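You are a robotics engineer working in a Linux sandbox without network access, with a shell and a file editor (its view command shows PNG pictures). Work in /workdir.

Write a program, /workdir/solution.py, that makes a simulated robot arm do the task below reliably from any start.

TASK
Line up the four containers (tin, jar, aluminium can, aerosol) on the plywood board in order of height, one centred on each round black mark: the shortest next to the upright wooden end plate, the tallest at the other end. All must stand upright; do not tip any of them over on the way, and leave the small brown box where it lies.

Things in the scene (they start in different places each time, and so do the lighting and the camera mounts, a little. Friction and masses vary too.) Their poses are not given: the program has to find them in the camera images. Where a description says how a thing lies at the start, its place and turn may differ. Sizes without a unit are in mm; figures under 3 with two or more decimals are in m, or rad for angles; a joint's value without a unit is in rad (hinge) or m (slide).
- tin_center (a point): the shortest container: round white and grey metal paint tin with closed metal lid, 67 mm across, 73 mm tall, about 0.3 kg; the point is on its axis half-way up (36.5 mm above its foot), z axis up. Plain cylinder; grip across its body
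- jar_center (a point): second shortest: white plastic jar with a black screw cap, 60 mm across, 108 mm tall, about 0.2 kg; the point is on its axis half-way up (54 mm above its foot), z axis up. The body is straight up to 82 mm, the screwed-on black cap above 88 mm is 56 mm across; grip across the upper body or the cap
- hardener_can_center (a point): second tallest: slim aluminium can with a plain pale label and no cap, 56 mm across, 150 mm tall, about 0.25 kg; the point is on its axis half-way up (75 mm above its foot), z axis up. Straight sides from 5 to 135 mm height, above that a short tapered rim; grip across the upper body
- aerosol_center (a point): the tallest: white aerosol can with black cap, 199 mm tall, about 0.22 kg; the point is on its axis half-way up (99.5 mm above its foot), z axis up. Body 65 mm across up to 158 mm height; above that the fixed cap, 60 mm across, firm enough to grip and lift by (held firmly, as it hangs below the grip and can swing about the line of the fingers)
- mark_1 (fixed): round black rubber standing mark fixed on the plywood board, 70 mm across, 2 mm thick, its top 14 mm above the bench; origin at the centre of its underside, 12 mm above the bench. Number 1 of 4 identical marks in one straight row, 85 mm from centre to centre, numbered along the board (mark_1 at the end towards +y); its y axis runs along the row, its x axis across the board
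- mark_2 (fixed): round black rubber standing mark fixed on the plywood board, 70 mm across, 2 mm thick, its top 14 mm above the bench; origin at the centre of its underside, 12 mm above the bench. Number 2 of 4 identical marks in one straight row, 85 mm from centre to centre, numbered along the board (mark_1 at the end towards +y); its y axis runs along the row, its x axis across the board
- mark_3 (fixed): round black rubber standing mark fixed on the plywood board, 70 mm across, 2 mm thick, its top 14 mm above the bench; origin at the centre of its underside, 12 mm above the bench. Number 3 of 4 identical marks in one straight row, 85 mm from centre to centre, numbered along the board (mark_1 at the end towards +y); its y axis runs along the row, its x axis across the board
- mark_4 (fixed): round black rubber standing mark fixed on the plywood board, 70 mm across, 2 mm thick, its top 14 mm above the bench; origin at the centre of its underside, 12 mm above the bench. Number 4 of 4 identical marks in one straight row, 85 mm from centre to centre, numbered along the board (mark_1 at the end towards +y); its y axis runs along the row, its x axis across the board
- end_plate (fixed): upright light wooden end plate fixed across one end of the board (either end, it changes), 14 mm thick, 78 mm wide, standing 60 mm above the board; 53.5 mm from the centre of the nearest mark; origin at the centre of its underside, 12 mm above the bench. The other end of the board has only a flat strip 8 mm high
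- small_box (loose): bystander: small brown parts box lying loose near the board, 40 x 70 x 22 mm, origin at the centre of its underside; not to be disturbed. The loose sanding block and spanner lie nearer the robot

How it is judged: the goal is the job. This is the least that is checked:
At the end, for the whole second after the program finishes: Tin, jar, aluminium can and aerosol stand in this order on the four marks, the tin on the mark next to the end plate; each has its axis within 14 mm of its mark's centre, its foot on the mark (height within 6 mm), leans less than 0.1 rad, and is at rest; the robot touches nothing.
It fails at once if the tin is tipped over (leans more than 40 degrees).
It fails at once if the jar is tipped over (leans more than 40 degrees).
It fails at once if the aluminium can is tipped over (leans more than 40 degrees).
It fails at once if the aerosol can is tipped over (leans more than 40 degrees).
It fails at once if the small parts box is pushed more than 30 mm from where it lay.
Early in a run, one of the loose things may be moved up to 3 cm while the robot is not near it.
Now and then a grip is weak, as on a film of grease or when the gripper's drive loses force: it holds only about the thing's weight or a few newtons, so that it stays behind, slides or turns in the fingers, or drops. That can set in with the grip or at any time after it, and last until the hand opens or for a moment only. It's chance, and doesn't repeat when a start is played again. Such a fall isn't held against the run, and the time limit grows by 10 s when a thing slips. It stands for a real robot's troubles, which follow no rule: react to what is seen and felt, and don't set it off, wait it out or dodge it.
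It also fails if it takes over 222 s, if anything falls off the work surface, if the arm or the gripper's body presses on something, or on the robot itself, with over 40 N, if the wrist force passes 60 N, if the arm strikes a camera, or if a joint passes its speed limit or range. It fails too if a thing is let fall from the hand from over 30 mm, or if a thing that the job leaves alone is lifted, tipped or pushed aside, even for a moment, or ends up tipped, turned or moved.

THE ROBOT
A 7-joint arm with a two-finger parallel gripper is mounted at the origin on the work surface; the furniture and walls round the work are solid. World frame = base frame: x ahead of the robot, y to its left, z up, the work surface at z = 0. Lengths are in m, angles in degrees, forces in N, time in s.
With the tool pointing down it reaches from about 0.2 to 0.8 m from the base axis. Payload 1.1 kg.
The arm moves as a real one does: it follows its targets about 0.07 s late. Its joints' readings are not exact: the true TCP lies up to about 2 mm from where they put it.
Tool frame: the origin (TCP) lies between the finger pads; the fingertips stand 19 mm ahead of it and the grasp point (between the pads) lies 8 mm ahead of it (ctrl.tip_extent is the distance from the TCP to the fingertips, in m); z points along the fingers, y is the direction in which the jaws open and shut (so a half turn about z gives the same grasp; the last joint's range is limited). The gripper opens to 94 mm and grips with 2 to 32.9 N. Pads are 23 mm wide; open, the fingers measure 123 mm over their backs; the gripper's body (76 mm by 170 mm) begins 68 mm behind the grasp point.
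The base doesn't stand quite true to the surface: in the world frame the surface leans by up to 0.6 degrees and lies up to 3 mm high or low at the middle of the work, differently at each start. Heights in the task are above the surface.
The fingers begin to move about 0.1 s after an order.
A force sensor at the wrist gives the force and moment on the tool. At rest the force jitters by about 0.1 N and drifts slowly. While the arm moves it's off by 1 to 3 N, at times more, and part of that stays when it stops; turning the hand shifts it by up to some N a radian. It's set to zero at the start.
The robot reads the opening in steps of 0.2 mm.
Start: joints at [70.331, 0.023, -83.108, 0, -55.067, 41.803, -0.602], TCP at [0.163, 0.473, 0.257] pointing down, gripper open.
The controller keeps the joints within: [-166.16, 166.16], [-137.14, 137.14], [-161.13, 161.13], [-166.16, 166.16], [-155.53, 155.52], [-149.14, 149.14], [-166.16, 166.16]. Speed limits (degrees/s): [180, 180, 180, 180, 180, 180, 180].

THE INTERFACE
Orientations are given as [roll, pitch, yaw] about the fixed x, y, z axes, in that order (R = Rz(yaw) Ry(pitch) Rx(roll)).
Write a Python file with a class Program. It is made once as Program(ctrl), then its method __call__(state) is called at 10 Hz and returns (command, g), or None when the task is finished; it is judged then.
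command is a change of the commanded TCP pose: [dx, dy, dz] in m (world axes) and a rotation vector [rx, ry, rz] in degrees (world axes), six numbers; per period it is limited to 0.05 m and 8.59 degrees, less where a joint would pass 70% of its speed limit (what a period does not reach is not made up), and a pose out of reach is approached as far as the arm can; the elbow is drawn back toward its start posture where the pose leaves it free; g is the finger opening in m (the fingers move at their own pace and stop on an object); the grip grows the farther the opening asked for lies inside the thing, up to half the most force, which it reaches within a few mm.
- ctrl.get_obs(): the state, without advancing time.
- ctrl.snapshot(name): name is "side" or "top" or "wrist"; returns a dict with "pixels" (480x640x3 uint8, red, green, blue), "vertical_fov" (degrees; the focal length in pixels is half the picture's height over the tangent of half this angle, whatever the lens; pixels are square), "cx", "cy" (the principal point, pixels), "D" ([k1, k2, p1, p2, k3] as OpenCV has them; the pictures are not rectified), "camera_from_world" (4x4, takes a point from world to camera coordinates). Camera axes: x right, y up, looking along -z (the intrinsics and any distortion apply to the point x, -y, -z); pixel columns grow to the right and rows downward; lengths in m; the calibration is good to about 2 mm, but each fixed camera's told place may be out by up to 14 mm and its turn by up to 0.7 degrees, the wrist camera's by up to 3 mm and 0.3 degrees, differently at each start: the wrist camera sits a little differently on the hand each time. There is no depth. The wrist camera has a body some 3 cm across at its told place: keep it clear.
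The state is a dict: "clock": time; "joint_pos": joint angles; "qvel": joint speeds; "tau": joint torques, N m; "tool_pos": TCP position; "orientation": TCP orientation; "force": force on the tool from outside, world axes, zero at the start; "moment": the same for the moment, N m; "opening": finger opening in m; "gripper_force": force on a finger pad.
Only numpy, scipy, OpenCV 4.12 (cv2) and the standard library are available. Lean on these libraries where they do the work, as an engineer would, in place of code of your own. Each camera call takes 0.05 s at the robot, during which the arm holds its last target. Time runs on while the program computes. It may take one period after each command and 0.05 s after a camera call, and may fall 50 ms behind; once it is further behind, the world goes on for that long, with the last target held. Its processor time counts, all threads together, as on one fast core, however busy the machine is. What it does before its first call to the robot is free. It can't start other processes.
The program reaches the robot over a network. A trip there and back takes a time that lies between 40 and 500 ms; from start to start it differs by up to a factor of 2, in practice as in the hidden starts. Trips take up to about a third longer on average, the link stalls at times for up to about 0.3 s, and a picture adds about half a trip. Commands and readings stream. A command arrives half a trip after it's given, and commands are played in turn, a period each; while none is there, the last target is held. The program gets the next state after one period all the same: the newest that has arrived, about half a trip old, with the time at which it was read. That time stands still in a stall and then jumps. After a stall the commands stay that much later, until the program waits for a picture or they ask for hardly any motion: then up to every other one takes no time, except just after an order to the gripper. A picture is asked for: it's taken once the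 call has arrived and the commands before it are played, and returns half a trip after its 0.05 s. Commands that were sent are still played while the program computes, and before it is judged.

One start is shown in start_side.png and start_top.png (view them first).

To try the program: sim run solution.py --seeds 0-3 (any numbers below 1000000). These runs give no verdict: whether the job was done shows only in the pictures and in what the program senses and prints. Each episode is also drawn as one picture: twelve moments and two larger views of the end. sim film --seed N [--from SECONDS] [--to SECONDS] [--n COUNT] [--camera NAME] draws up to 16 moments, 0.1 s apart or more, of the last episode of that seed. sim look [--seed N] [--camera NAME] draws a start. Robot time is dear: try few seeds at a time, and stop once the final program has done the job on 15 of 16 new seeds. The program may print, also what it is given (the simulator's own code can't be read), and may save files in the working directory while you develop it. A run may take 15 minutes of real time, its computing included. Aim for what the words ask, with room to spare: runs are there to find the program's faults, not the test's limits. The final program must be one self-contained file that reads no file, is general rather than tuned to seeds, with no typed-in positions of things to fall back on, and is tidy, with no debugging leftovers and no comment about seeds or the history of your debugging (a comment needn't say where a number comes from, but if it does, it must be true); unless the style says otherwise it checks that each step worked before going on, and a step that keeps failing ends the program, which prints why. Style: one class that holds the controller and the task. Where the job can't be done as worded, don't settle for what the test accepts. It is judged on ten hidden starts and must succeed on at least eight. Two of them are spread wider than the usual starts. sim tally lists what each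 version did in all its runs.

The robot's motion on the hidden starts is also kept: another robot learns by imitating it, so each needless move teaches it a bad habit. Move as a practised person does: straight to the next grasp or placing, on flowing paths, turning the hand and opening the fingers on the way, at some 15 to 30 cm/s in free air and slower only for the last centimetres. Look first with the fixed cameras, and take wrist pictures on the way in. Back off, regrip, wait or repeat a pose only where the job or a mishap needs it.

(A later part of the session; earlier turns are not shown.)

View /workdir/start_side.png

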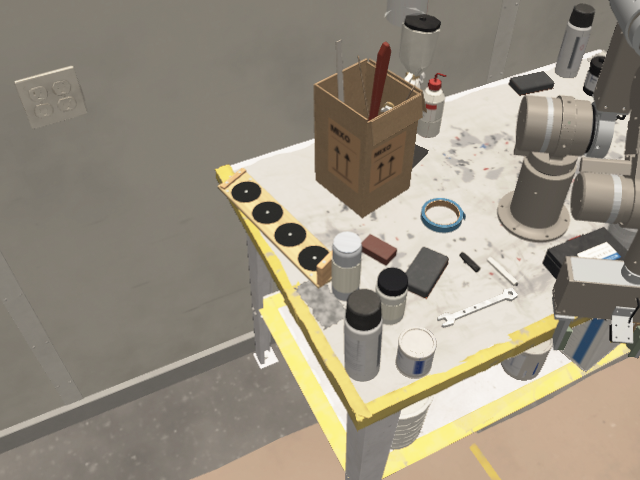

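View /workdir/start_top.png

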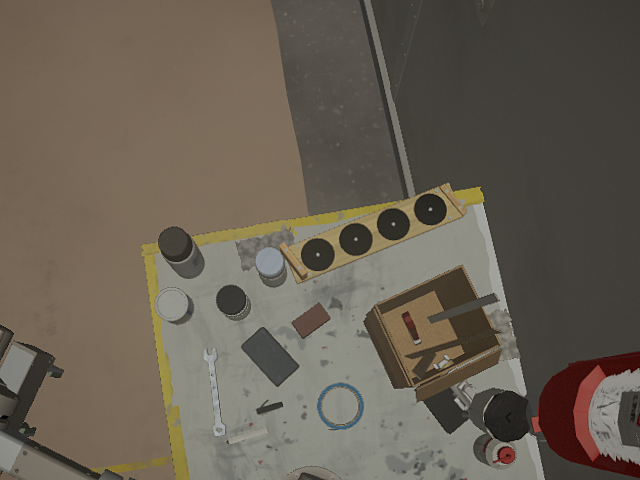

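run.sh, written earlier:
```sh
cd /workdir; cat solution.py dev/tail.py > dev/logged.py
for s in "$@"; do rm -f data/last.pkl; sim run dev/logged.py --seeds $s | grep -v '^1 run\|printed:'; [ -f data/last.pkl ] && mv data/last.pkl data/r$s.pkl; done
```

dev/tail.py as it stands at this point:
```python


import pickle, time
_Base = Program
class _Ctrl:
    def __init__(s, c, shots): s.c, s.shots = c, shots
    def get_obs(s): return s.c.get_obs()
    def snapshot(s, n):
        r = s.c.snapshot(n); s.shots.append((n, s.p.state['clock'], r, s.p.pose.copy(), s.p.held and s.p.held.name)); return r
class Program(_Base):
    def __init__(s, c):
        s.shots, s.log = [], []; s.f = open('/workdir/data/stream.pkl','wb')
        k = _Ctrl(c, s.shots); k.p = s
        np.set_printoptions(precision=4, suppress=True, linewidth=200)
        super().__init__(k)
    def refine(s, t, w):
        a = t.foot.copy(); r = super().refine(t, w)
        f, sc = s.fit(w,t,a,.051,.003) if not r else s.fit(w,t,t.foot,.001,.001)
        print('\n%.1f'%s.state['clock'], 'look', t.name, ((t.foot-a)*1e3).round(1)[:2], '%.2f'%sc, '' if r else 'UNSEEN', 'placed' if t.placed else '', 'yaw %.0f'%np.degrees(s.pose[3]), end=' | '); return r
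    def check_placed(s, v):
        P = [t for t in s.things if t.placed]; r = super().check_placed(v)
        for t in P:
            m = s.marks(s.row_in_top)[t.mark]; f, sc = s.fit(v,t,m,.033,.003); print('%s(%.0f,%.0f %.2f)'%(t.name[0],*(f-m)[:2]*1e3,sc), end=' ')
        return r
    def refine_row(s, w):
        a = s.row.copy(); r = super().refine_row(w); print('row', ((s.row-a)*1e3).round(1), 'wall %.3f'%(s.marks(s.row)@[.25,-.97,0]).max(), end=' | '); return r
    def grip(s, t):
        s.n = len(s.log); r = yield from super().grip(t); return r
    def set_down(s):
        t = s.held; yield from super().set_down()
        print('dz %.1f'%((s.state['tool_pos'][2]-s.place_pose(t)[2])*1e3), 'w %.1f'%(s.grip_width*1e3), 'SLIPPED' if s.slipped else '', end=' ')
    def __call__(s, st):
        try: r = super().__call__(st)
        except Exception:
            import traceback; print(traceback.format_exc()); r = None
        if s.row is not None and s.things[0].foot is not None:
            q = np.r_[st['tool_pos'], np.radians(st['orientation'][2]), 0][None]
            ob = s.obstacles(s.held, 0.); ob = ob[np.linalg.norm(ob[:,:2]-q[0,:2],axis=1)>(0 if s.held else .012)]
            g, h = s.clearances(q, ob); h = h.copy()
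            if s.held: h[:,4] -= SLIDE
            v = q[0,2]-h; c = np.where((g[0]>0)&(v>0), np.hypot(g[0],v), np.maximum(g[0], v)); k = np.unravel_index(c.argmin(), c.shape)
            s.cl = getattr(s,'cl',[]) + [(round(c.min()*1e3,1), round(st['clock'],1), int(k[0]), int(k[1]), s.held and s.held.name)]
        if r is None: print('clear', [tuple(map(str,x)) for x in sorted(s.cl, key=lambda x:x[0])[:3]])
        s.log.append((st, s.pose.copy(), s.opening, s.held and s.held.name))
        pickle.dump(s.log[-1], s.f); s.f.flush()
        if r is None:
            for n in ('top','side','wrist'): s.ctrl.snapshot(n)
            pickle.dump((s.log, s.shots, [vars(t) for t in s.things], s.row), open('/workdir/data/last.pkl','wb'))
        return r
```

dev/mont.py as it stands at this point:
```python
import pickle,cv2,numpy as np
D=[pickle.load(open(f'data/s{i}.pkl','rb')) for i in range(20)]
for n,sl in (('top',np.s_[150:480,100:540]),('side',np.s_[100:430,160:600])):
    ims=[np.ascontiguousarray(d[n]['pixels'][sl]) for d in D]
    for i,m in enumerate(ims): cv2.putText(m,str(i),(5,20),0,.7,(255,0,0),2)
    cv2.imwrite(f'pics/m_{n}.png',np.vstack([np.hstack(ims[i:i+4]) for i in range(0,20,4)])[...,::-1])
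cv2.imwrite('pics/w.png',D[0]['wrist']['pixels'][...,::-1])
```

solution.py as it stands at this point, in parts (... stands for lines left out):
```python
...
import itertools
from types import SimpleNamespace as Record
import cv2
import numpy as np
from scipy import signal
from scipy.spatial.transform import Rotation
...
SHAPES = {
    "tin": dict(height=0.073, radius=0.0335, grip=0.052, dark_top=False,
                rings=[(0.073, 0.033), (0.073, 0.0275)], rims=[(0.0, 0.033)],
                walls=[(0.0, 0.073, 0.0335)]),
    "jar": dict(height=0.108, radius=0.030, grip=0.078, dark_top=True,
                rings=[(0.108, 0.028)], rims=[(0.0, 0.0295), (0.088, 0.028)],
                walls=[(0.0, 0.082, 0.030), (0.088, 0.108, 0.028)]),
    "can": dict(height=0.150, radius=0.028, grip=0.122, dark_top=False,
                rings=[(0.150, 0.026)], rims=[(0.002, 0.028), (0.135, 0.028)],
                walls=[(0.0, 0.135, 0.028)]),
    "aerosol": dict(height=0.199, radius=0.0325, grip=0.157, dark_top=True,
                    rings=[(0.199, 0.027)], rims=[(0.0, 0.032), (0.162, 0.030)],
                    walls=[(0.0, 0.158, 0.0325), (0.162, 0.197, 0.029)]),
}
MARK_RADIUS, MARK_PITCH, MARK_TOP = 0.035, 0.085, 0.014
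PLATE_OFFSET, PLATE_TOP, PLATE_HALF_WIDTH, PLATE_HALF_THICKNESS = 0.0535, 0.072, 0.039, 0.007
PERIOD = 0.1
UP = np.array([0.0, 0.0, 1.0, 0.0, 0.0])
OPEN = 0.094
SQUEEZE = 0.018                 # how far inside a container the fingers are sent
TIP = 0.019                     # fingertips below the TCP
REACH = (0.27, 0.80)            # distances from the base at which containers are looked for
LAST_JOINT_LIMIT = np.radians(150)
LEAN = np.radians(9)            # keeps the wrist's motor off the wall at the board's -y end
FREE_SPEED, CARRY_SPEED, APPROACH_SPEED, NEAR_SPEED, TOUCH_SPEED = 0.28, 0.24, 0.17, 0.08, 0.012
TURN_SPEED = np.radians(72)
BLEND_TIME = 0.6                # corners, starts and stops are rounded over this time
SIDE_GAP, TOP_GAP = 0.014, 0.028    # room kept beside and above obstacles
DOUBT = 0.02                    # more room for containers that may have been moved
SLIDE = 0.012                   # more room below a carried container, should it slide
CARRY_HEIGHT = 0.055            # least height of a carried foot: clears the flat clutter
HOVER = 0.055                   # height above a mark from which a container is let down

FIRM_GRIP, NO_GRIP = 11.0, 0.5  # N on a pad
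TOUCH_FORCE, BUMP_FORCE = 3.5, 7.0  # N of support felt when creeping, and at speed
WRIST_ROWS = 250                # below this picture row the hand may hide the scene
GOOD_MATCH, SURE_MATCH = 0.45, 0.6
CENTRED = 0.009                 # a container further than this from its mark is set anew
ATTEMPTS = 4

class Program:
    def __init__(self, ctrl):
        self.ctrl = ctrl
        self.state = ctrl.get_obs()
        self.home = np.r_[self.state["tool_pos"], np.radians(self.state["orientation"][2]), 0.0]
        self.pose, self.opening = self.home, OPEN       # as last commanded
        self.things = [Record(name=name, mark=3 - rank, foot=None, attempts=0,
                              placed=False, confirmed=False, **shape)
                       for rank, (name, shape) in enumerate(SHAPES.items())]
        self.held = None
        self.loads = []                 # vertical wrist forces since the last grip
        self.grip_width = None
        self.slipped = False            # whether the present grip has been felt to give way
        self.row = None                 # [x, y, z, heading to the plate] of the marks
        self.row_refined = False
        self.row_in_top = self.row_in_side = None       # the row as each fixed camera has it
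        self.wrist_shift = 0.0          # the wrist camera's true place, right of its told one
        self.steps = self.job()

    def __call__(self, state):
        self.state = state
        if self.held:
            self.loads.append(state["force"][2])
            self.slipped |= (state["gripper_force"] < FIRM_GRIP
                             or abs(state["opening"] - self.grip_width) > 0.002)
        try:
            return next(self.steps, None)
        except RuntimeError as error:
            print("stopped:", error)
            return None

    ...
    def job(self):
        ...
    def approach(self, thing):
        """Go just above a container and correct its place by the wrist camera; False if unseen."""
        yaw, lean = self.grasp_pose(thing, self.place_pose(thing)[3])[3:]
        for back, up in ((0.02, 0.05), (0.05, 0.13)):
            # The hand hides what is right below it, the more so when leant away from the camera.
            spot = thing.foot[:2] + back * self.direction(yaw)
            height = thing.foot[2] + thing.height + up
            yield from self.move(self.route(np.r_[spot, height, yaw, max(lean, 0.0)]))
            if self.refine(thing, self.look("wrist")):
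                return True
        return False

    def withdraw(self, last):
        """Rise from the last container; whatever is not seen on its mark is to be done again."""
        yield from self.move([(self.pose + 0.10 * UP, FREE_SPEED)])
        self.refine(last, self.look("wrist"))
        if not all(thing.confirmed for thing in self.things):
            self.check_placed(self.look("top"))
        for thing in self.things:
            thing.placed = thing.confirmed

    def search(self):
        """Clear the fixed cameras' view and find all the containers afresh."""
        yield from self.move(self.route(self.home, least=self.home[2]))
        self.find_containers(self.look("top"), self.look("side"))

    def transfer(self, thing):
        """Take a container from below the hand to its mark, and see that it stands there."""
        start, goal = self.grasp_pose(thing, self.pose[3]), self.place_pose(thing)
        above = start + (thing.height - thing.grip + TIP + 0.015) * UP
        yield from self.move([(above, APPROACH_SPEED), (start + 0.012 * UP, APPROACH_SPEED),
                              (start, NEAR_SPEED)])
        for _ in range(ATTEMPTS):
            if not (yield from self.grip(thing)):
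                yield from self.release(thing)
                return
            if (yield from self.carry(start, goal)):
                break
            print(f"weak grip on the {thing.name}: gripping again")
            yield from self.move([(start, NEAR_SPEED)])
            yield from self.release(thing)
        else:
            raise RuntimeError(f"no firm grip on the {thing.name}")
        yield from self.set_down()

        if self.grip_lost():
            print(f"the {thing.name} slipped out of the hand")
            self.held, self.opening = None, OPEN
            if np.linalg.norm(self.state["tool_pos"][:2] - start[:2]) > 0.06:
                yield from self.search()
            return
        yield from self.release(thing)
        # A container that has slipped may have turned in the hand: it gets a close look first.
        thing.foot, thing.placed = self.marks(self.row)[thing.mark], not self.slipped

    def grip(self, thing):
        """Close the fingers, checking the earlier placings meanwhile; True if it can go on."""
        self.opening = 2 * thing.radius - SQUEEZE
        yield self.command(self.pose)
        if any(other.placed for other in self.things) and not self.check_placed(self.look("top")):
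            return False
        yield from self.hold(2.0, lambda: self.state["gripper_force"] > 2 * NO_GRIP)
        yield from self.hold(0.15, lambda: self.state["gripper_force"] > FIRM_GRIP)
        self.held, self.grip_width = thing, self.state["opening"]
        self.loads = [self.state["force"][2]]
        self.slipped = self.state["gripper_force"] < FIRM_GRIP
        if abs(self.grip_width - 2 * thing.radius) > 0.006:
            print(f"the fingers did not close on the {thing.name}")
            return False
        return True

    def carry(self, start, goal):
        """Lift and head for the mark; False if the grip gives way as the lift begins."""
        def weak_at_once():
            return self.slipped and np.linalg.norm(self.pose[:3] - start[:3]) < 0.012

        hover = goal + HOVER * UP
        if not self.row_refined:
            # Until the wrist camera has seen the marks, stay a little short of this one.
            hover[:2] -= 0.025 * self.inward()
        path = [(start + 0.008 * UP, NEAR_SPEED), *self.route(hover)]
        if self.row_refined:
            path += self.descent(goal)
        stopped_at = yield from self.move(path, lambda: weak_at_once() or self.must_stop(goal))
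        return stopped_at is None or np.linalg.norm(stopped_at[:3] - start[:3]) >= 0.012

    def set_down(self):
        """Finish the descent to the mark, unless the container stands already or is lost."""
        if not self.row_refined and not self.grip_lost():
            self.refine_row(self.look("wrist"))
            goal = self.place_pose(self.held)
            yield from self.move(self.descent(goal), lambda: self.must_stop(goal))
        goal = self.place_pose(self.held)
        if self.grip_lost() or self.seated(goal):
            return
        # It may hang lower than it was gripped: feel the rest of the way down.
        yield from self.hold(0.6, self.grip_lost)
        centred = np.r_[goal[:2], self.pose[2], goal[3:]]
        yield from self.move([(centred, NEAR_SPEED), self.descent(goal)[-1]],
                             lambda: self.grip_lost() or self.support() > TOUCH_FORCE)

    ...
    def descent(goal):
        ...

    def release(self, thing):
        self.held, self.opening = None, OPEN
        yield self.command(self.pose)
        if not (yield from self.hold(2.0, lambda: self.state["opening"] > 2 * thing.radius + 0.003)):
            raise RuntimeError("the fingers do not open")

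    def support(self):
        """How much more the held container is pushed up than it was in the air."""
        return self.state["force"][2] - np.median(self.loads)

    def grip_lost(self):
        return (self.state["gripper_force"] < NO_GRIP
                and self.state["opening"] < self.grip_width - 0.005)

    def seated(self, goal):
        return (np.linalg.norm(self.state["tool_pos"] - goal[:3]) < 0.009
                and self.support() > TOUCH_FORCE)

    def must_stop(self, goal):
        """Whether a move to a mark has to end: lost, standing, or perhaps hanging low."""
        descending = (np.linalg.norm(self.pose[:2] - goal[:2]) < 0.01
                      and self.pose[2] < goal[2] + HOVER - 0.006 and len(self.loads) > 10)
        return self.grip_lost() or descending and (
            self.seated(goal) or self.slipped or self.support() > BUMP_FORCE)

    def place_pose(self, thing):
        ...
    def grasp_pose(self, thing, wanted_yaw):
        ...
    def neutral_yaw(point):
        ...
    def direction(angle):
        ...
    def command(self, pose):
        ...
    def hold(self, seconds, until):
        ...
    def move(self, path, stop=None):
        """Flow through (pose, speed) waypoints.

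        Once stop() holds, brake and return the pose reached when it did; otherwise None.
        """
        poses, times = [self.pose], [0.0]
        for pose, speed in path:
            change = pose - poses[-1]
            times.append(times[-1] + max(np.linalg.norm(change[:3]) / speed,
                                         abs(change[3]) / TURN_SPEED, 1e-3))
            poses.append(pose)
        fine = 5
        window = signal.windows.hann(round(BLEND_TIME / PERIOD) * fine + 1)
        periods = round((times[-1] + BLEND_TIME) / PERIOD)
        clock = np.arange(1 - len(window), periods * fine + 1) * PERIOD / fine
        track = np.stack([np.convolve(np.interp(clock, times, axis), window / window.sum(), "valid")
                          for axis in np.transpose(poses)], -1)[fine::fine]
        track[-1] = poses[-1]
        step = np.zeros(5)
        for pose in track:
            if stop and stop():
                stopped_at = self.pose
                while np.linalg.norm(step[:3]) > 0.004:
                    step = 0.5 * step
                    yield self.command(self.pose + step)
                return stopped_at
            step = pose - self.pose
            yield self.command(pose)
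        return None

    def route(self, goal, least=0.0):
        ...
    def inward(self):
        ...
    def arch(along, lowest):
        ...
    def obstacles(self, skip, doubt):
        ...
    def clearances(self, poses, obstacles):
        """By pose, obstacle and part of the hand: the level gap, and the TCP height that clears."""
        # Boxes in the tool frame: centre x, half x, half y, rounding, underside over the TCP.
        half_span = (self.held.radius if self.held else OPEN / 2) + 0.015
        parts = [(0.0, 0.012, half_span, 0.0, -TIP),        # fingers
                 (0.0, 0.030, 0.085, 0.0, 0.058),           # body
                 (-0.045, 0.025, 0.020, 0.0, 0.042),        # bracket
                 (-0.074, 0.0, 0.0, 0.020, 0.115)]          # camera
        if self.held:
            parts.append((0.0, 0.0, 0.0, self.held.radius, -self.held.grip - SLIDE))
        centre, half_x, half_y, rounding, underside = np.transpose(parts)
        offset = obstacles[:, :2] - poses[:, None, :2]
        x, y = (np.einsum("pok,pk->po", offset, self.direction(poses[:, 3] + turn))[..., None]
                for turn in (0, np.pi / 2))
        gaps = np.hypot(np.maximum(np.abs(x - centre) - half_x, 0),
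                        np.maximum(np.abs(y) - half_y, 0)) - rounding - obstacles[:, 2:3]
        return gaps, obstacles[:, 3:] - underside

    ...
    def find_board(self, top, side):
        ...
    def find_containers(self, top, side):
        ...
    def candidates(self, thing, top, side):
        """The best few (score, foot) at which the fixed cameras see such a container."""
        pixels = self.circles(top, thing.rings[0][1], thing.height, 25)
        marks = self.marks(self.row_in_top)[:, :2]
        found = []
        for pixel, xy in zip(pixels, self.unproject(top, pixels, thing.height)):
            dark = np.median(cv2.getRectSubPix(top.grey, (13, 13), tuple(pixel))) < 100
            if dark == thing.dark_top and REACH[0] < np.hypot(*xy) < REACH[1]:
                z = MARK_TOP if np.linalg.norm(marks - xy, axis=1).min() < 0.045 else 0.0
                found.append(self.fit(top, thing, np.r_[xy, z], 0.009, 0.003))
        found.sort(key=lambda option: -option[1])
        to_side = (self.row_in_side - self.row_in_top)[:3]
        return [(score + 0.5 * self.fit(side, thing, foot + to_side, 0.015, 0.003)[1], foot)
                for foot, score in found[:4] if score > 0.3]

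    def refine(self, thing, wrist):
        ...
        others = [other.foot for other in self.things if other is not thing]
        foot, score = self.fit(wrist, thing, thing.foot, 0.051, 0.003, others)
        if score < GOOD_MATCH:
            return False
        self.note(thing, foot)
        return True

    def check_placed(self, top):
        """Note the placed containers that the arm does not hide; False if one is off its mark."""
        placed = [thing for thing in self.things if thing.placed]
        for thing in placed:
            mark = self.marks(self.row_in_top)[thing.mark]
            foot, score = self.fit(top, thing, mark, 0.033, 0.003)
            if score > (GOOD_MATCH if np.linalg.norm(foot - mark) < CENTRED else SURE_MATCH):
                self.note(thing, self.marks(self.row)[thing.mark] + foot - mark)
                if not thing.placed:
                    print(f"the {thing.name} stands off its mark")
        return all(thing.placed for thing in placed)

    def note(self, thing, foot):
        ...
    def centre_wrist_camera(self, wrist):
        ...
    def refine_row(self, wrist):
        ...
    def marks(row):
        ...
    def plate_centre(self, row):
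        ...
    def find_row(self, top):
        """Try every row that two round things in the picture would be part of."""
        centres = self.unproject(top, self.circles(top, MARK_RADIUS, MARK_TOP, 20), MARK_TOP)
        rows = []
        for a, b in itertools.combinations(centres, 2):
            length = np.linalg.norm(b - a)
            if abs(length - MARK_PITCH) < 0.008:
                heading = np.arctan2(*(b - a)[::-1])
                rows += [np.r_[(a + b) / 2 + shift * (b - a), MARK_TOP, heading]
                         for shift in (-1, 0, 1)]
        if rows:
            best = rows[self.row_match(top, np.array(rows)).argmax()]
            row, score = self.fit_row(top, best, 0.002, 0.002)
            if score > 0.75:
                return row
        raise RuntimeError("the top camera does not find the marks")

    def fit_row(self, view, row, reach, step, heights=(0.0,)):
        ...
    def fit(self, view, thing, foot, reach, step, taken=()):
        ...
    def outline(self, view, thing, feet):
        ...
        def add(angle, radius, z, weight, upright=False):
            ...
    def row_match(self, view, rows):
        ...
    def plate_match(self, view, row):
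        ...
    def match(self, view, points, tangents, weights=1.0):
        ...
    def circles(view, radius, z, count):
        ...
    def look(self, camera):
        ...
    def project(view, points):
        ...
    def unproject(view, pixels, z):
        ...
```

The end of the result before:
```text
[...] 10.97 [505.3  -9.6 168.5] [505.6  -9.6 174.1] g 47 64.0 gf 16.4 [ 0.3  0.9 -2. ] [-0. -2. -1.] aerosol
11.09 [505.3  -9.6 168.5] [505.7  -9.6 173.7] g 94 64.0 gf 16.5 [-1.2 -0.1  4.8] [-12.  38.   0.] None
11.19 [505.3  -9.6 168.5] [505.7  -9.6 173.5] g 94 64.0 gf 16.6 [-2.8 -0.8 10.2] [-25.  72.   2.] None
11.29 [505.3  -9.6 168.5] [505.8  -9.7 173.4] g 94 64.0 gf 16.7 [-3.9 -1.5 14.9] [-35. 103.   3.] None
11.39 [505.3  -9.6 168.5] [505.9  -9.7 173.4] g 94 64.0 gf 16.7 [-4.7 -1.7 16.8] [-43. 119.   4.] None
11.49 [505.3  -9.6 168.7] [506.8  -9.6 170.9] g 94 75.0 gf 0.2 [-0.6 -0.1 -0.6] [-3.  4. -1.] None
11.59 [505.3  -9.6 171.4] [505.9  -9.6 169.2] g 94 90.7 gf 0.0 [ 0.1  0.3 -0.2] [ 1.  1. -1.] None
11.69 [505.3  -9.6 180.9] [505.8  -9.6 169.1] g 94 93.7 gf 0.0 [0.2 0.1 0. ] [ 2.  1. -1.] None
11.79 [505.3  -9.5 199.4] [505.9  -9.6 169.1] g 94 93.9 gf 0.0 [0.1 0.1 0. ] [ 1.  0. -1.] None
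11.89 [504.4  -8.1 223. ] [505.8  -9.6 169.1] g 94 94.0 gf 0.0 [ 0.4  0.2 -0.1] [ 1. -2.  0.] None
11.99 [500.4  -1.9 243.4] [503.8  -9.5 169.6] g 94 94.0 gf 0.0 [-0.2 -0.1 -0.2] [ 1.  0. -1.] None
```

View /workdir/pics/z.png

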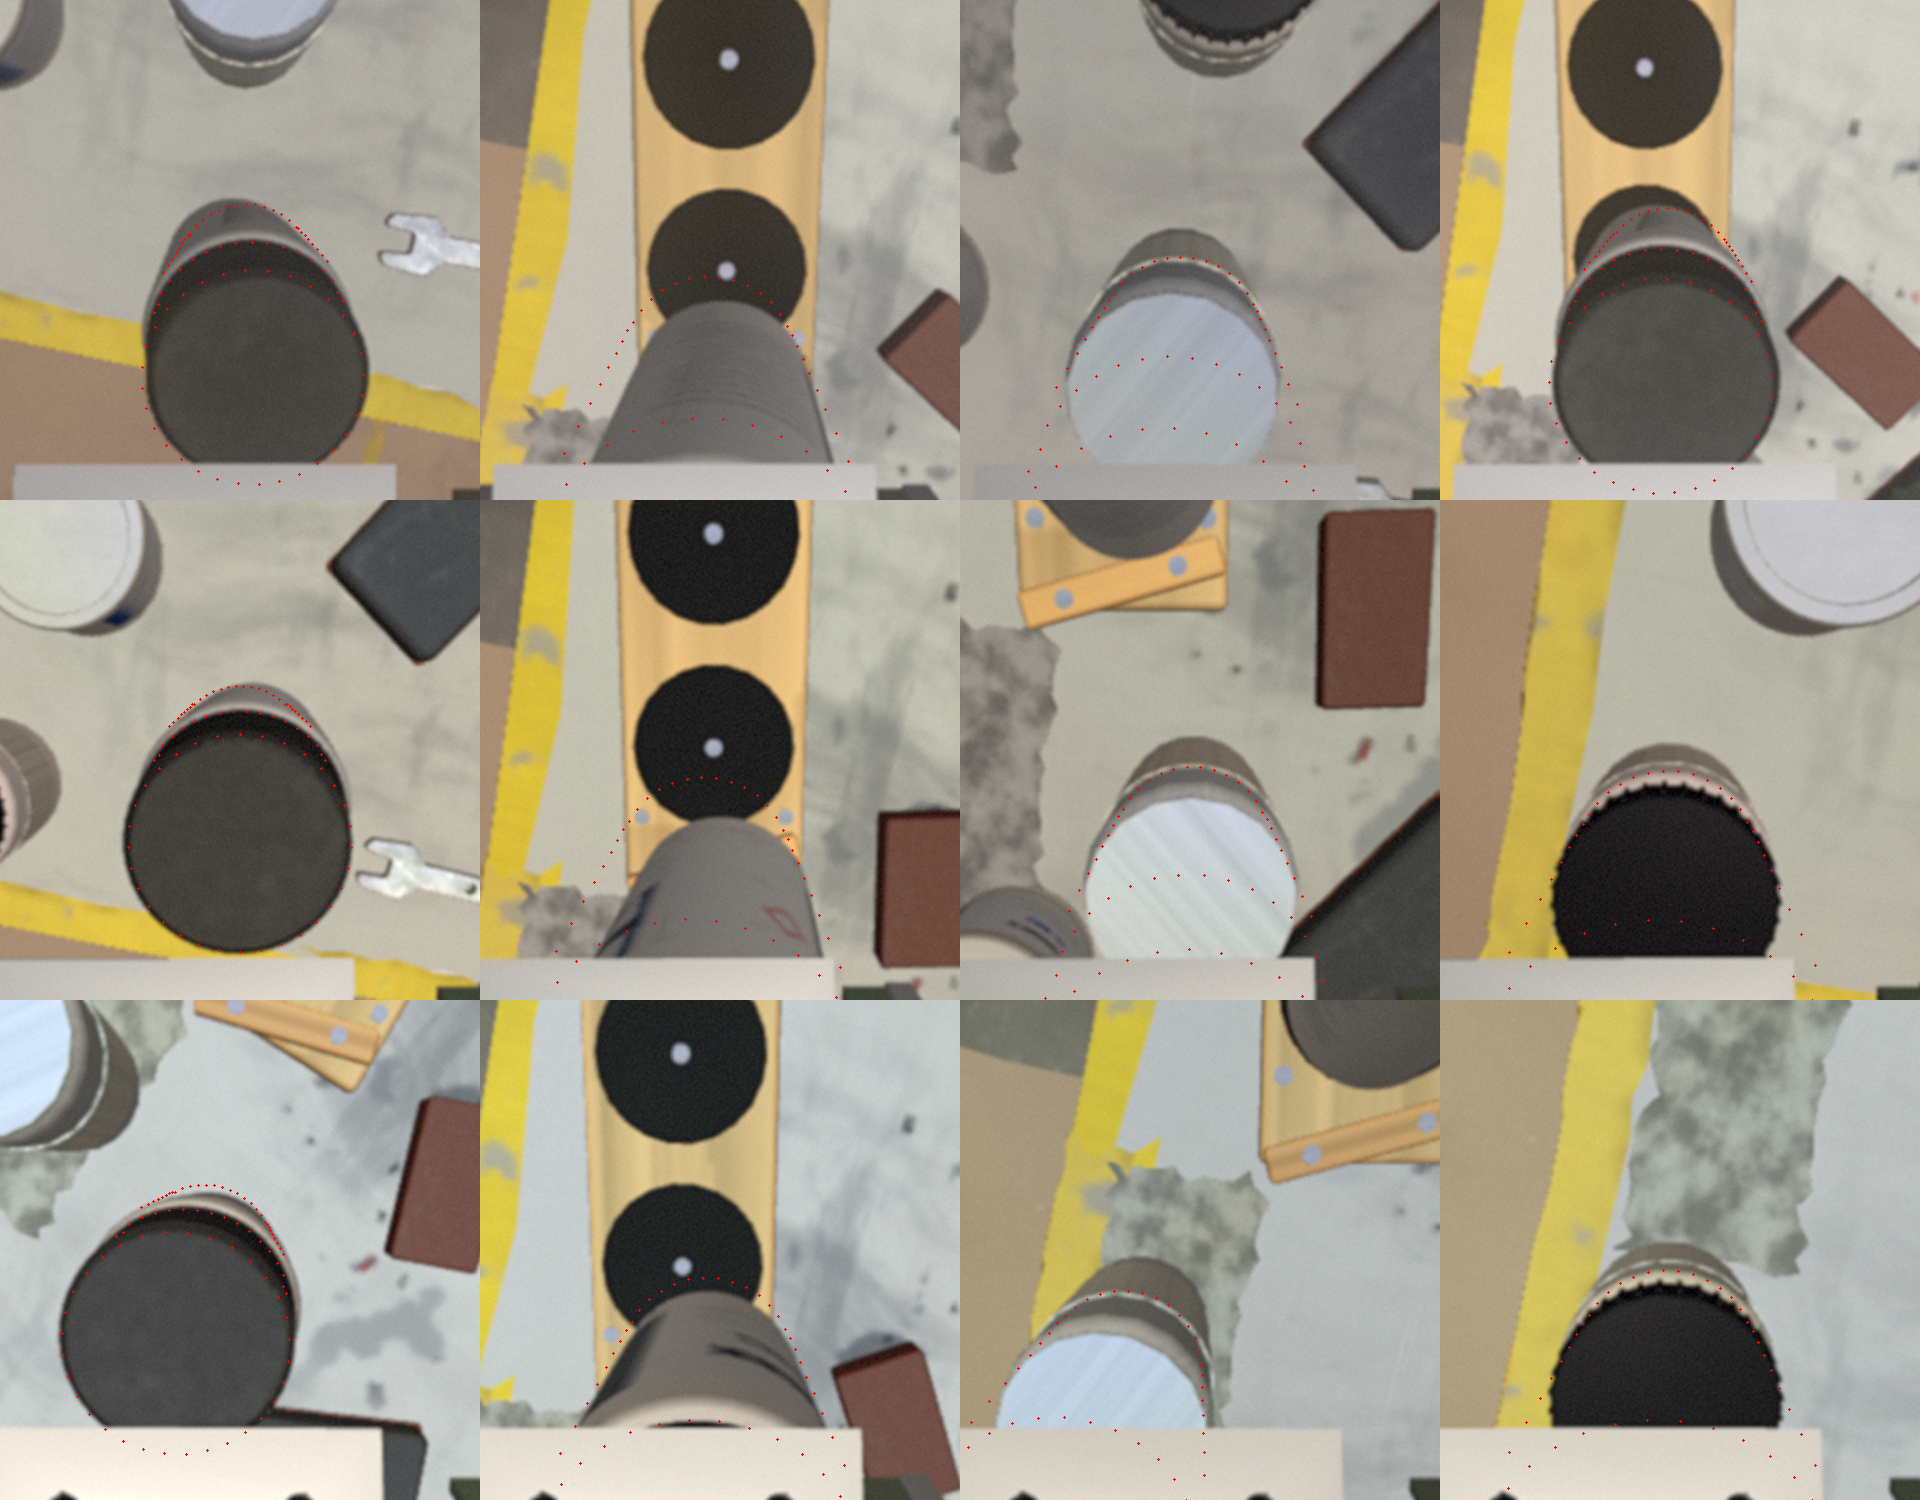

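```bash
cd /workdir; cat solution.py > dev/watch.py; cat >> dev/watch.py <<'E'

_B=Program
class Program(_B):
    def job(self):
        top, side = self.look("top"), self.look("side")
        self.find_board(top, side); self.find_containers(top, side)
        f0=[self.fit(top,t,t.foot-np.r_[(self.row-self.row_in_top)[:2],0],.006,.002)[0] for t in self.things]
        last=[np.zeros(2)]*4
        while self.state['clock']<9:
            yield self.command(self.pose)
            v=self.look('top')
            for i,t in enumerate(self.things):
                d=(self.fit(v,t,f0[i],.036,.003)[0]-f0[i])[:2]*1e3
                if np.linalg.norm(d-last[i])>2.5: print('%.1f'%self.state['clock'],t.name,d.round(1)); last[i]=d
E
sim run dev/watch.py --seeds 13-14 | grep -v 'peaks\|drawn';for s in 7 10 4; do sim run dev/watch.py --seeds $s | grep -v 'peaks\|drawn'; done
```

```text
seed 13: ran (10.58 s, 0.29 s of it while the program computed)
seed 14: ran (10.6 s, 0.28 s of it while the program computed)
2 run
seed 7: ran (10.77 s, 0.28 s of it while the program computed)
1 run
seed 10: ran (10.67 s, 0.28 s of it while the program computed)
1 run
seed 4: ran (10.67 s, 0.32 s of it while the program computed)
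1 run
```

```bash
cd /workdir; sed -i "s/        last=\[np.zeros(2)\]\*4/        last=[np.zeros(2)]*4; print('start',self.state['clock']); yield from self.move([(self.pose+[.0,.03,.12,0,0],.25)])/; s/\['clock'\]<9/['clock']<8/" dev/watch.py; for s in 7 10 13 14 4; do sim run dev/watch.py --seeds $s | grep -v 'peaks\|drawn\|1 run\|printed'; done
```

```text
seed 7: ran (9.81 s, 0.28 s of it while the program computed)
    start 0.7083
    4.2 aerosol [22.5  8.3]
seed 10: ran (9.61 s, 0.28 s of it while the program computed)
    start 0.4333
    4.4 aerosol [-14.2   9.8]
seed 13: ran (9.48 s, 0.28 s of it while the program computed)
    start 0.45
    4.0 aerosol [ 14.3 -20.2]
seed 14: ran (9.83 s, 0.3 s of it while the program computed)
    start 0.6167
    5.2 aerosol [-14.2   4.5]
seed 4: ran (9.42 s, 0.29 s of it while the program computed)
    start 0.6
    4.9 tin [-8.2 13.5]
```

```bash
cd /workdir; python3 - <<'E'
s=open('solution.py').read()
def rep(a,b):
    global s
    assert s.count(a)==1,(s.count(a),a)
    s=s.replace(a,b)
def between(a,b,new):
    global s
    i=s.index(a);j=s.index(b,i);s=s[:i]+new+s[j:]
rep('FIRM_GRIP, NO_GRIP = 11.0, 0.5  # N on a pad','FIRM_GRIP, LIGHT_GRIP = 14.0, 1.0   # N on a pad')
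rep('''        self.slipped = False            # whether the present grip has been felt to give way
''','''        self.gave_way = 0               # in which period since then it was felt to, if it was
''')
rep('''        if self.held:
            self.loads.append(state["force"][2])
            self.slipped |= (state["gripper_force"] < FIRM_GRIP
                             or abs(state["opening"] - self.grip_width) > 0.002)
''','''        if self.held:
            self.feel()
''')
between('    def transfer(','    def set_down(','''    def transfer(self, thing):
        """Take a container from below the hand to its mark."""
        start = yield from self.straddle(thing)
        for _ in range(ATTEMPTS):
            if not (yield from self.grip(thing)):
                yield from self.release(thing)
                return
            yield from self.carry(thing)
            if not self.weak_at_once():
                break
            print(f"weak grip on the {thing.name}: gripping again")
            yield from self.move([(start, NEAR_SPEED)])
            yield from self.release(thing)
        else:
            raise RuntimeError(f"no firm grip on the {thing.name}")
        yield from self.set_down(thing)

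        if self.grip_lost():
            print(f"the {thing.name} slipped out of the hand")
            self.held, self.opening = None, OPEN
            if np.linalg.norm(self.state["tool_pos"][:2] - start[:2]) > 0.06:
                yield from self.search()
            return
        yield from self.release(thing)
        # A container that has slipped may have turned in the hand: it gets a close look first.
        thing.foot, thing.placed = self.marks(self.row)[thing.mark], not self.gave_way

    def straddle(self, thing):
        """Bring the open fingers down on both sides of a container; returns the pose."""
        pose = self.grasp_pose(thing, self.pose[3])
        above = pose + (thing.height - thing.grip + TIP + 0.015) * UP
        yield from self.move([(above, APPROACH_SPEED), (pose + 0.012 * UP, APPROACH_SPEED),
                              (pose, NEAR_SPEED)])
        if not self.row_refined:
            # So early in the job it may have been moved since the last picture.
            foot, score = self.fit(self.look("wrist"), thing, thing.foot, 0.036, 0.003)
            if score > GOOD_MATCH and np.linalg.norm(foot - thing.foot) > 0.007:
                thing.foot, pose = foot, np.r_[foot[:2], pose[2:]]
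                yield from self.move([(pose, NEAR_SPEED)])
        return pose

    def grip(self, thing):
        """Close the fingers, checking the earlier placings meanwhile; True if all is well."""
        self.opening = 2 * thing.radius - SQUEEZE
        yield self.command(self.pose)
        in_order = not any(other.placed for other in self.things) or self.check_placed()
        yield from self.hold(2.0, lambda: self.state["gripper_force"] > LIGHT_GRIP)
        yield from self.hold(0.15, lambda: self.state["gripper_force"] > FIRM_GRIP)
        self.held, self.grip_width, self.loads, self.gave_way = thing, self.state["opening"], [], 0
        self.feel()
        if abs(self.grip_width - 2 * thing.radius) > 0.005:
            print(f"the fingers did not close properly on the {thing.name}")
            return False
        return in_order

    def carry(self, thing):
        """Lift the container and bring it to its mark, as far as all goes well."""
        goal = self.place_pose(thing)
        hover = goal + HOVER * UP
        if not self.row_refined:
            # Until the wrist camera has seen the marks, stay a little short of this one.
            hover[:2] -= 0.025 * self.inward()
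        path = [(self.pose + 0.008 * UP, NEAR_SPEED), *self.route(hover)]
        if self.row_refined:
            path += self.descent(goal)
        yield from self.move(path, lambda: self.weak_at_once() or self.must_stop(goal))

''')
rep('def set_down(self):','def set_down(self, thing):')
s=s.replace('self.place_pose(self.held)','self.place_pose(thing)')
between('    def grip_lost(','    def seated(','''    def weak_at_once(self):
        """Whether the grip gave way before the container had properly left the bench."""
        return 0 < self.gave_way <= 4

    def grip_lost(self):
        return self.state["opening"] < self.opening + 0.005

''')
rep('''    def support(self):''','''    def feel(self):
        """Keep track of the held container's weight and of how well it is held."""
        self.loads.append(self.state["force"][2])
        if not self.gave_way and (self.state["gripper_force"] < FIRM_GRIP
                                  or abs(self.state["opening"] - self.grip_width) > 0.002):
            self.gave_way = len(self.loads)

    def support(self):''')
rep('or self.slipped or','or self.gave_way or')
rep('''self.check_placed(self.look("top"))
        for thing''','''self.check_placed()
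        for thing''')
rep('''    def check_placed(self, top):
        """Note the placed containers that the arm does not hide; False if one is off its mark."""
''','''    def check_placed(self):
        """Note the placed containers that the top camera sees; False if one is off its mark."""
        top = self.look("top")
''')
rep('''        """Flow through (pose, speed) waypoints.

        Once stop() holds, brake and return the pose reached when it did; otherwise None.
        """''','''        """Flow through (pose, speed) waypoints, braking early if stop() comes to hold."""''')
rep('''                stopped_at = self.pose
''','')
rep('return stopped_at','return')
rep('''            yield self.command(pose)
        return None
''','''            yield self.command(pose)
''')
rep('''        found = []
        for pixel''','''        dark_below = 0.72 * np.percentile(top.grey[::4, ::4], 85)
        found = []
        for pixel''')
rep('tuple(pixel))) < 100','tuple(pixel))) < dark_below')
rep('score > 0.75','score > SURE_MATCH')
open('solution.py','w').write(s)
t=open('dev/tail.py').read()
t=t.replace("def check_placed(s, v):","def look(s, n):\n        s.v = super().look(n); return s.v\n    def straddle(s, t):\n        a = t.foot.copy(); first = not s.row_refined; r = yield from super().straddle(t)\n        if first:\n            f, sc = s.fit(s.v,t,a,.036,.003); print('straddle', ((f-a)*1e3).round(1)[:2], '%.2f'%sc, end=' | ')\n        return r\n    def check_placed(s):").replace("super().check_placed(v)","super().check_placed(); v = s.v")
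t=t.replace("def set_down(s):\n        t = s.held; yield from super().set_down()","def set_down(s, t):\n        yield from super().set_down(t)").replace("'SLIPPED' if s.slipped","'SLIPPED %d'%s.gave_way if s.gave_way").replace("(0 if s.held else .012)","(0 if s.held else .02)")
open('dev/tail.py','w').write(t)
E
cat > dev/t6.py <<'E'
import sys,pickle,time;sys.path.insert(0,'.')
from solution import *
class C:
    def __init__(s,d): s.d=d
    def get_obs(s): return s.d['st']
    def snapshot(s,n): return s.d[n]
def run(d):
    p=Program(C(d));a,b=p.look('top'),p.look('side');p.find_board(a,b);p.find_containers(a,b);return p,a,b
rng=np.random.default_rng(0);bad=0
for i in range(20):
    d=pickle.load(open(f'data/s{i}.pkl','rb'));p,a,b=run(d);t=p.things[0]
    px=p.circles(a,.033,.073,25);xy=p.unproject(a,px,.073)+(p.row-p.row_in_top)[:2]
    c=[(round(float(s),2)) for s,f in sorted(p.candidates(t,a,b),key=lambda o:-o[0]) if min(np.linalg.norm(f+np.r_[(p.row-p.row_in_top)[:2],0]-o.foot) for o in p.things[1:])>.05]
    ev=[round(float(p.plate_match(a,p.row_in_top+k)+p.plate_match(b,p.row_in_side+k)),2) for k in (0,np.array([0,0,0,np.pi]))]
    print(i,'rank',np.linalg.norm(xy-t.foot[:2],axis=1).argmin(),'top %.2f'%p.fit(a,t,t.foot-np.r_[(p.row-p.row_in_top)[:2],0],.002,.002)[1],c,ev,round(.72*np.percentile(a.grey,85)),end=' ')
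    for g,o,n,bl in((.55,0,2,0),(1.4,10,2,0),(.7,45,3,0),(1,0,5,0),(1,0,2,.9)):
        e=dict(d)
        for k in('top','side'):
            im=d[k]['pixels'].astype('f4');im=cv2.GaussianBlur(im,(0,0),bl) if bl else im
            e[k]=dict(d[k],pixels=np.clip(im*g+o+rng.normal(0,n,im.shape),0,255).astype('u1'))
        try: q=run(e)[0];err=max(np.linalg.norm(x.foot-y.foot) for x,y in zip(p.things,q.things))+abs(np.sin((p.row[3]-q.row[3])/2))*.1
        except RuntimeError: err=9
        print('%.0f'%(err*1e3),end=' ')
    print()
E
python3 dev/t6.py; bash dev/run.sh 13 14 10
```

```text
0 rank 6 top 0.58 [0.79, 0.39, 0.34] [0.82, 0.09] 107 1 1 3 1 4 
1 rank 6 top 0.56 [0.81, 0.32] [1.37, 0.31] 107 0 1 1 2 1 
2 rank 6 top 0.59 [0.81, 0.37] [1.1, 0.06] 105 1 1 1 1 2 
3 rank 6 top 0.60 [0.93, 0.37] [1.45, 0.12] 109 1 0 1 1 2 
4 rank 7 top 0.55 [0.76, 0.36, 0.33] [1.33, 0.24] 101 1 0 1 1 0 
5 rank 7 top 0.50 [0.58, 0.37] [1.23, 0.33] 102 2 0 557 1 3 
6 rank 6 top 0.51 [0.8, 0.36] [0.87, 0.09] 97 1 0 2 2 4 
7 rank 6 top 0.52 [0.84, 0.37] [1.18, 0.09] 103 0 1 1 1 2 
8 rank 7 top 0.59 [0.92, 0.37, 0.31] [1.25, 0.37] 104 1 1 1 1 1 
9 rank 6 top 0.53 [0.66, 0.37] [1.29, 0.02] 100 0 1 1 1 5 
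10 rank 7 top 0.54 [0.8, 0.37, 0.34] [1.29, 0.21] 113 1 0 1 1 1 
11 rank 7 top 0.60 [0.66, 0.44, 0.44] [1.39, 0.14] 102 0 0 0 1 1 
12 rank 6 top 0.60 [0.92, 0.38, 0.37] [1.46, 0.41] 101 1 1 1 1 1 
13 rank 7 top 0.53 [0.87, 0.37] [1.12, 0.19] 102 1 1 1 1 1 
14 rank 7 top 0.58 [0.93, 0.32] [1.55, -0.01] 114 1 1 1 1 1 
15 rank 6 top 0.52 [0.78] [1.02, 0.08] 103 0 0 1 0 1 
16 rank 6 top 0.55 [0.8, 0.35, 0.35] [1.0, 0.11] 109 1 1 1 1 2 
17 rank 6 top 0.54 [0.88, 0.37, 0.36] [1.39, 0.35] 96 1 0 2 1 3 
18 rank 6 top 0.62 [0.98, 0.36] [1.28, 0.34] 105 1 1 1 1 1 
19 rank 6 top 0.60 [0.95, 0.35] [1.43, 0.07] 104 1 0 1 0 2 
seed 13: ran (39.57 s, 0.28 s of it while the program computed)
  peaks (forces smoothed over 0.04 s; joint_speed as a share of its limit): {'wrist_N': 18.31, 'joint_speed': 0.38}
    3.1 look aerosol [-2.2 -0.7] 0.67   yaw -62 | straddle [ 15.  -24.7] 0.66 | row [-3.2  0.   0.  10. ] wall 0.350 | dz -1.8 w 63.8  
    14.7 look can [ 2.3 -2.2] 0.76   yaw -62 | a(-2,3 0.73) dz -0.8 w 55.8  
    23.1 look jar [ 0.8 -1.5] 0.74   yaw -62 | c(-2,-0 0.79) a(-3,2 0.70) dz -1.3 w 59.4  
    31.1 look tin [ 2.3 -1.5] 0.75   yaw -62 | j(-1,-1 0.85) c(-2,-0 0.79) a(-3,2 0.70) dz 0.4 w 66.5  
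    37.4 look tin [0.8 0.8] 0.67  placed yaw -62 | all four containers stand on their marks
    clear [('-19.7', '5.2', '3', '0', 'None'), ('-16.1', '4.4', '3', '0', 'None'), ('-15.5', '5.2', '3', '0', 'None')]
seed 14: ran (43.86 s, 0.28 s of it while the program computed)
  peaks (forces smoothed over 0.04 s; joint_speed as a share of its limit): {'wrist_N': 17.63, 'joint_speed': 0.33}
    4.1 look aerosol [-4.5 -2.2] 0.56   yaw -242 | straddle [-8.2  5.3] 0.62 | row [-5.7 -5.7  0.  -5. ] wall 0.385 | dz 5.1 w 64.3  
    14.6 look can [1.5 3.8] 0.67   yaw -243 | a(1,-2 0.81) dz 2.5 w 55.6  
    23.6 look jar [2.3 0. ] 0.72   yaw -263 | c(2,-1 0.80) a(1,-2 0.50) dz 2.4 w 59.4  
    33.1 look tin [3.8 3.8] 0.75   yaw -243 | j(-1,3 0.75) c(2,-1 0.80) a(1,-2 0.82) dz 3.4 w 66.1  
    41.4 look tin [0. 0.] 0.74  placed yaw -243 | all four containers stand on their marks
    clear [('13.5', '39.5', '5', '4', 'tin'), ('13.6', '39.0', '5', '4', 'tin'), ('13.7', '38.9', '5', '4', 'tin')]
seed 10: ran (47.64 s, 0.28 s of it while the program computed)
  peaks (forces smoothed over 0.04 s; joint_speed as a share of its limit): {'wrist_N': 13.32, 'joint_speed': 0.31}
    3.7 look aerosol [ -0.7 -10.5] 0.77   yaw -243 | straddle [-18.7   6.8] 0.56 | dz 117.9 w 63.6 SLIPPED 8 the aerosol slipped out of the hand
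    8.9 look aerosol [-2.2  0. ] 0.69   yaw -243 | straddle [-2.2 -3.7] 0.67 | row [  2.8 -12.5  -3.    0. ] wall 0.381 | dz -1.4 w 64.0  
    18.1 look can [-3.7  1.5] 0.79   yaw -243 | a(3,-5 0.29) dz -0.9 w 55.6  
    27.3 look jar [-4.5  2.3] 0.73   yaw -243 | c(2,-2 0.79) a(2,-4 0.76) dz -1.7 w 59.6  
    37.4 look tin [-2.2  1.5] 0.71   yaw -243 | j(0,-1 0.77) c(2,-2 0.79) a(2,-4 0.76) dz -2.0 w 66.5  
    45.5 look tin [ 0.8 -0.7] 0.80  placed yaw -243 | all four containers stand on their marks
    clear [('-29.8', '5.4', '3', '0', 'None'), ('-29.8', '5.5', '3', '0', 'None'), ('-29.8', '5.6', '3', '0', 'None')]
```

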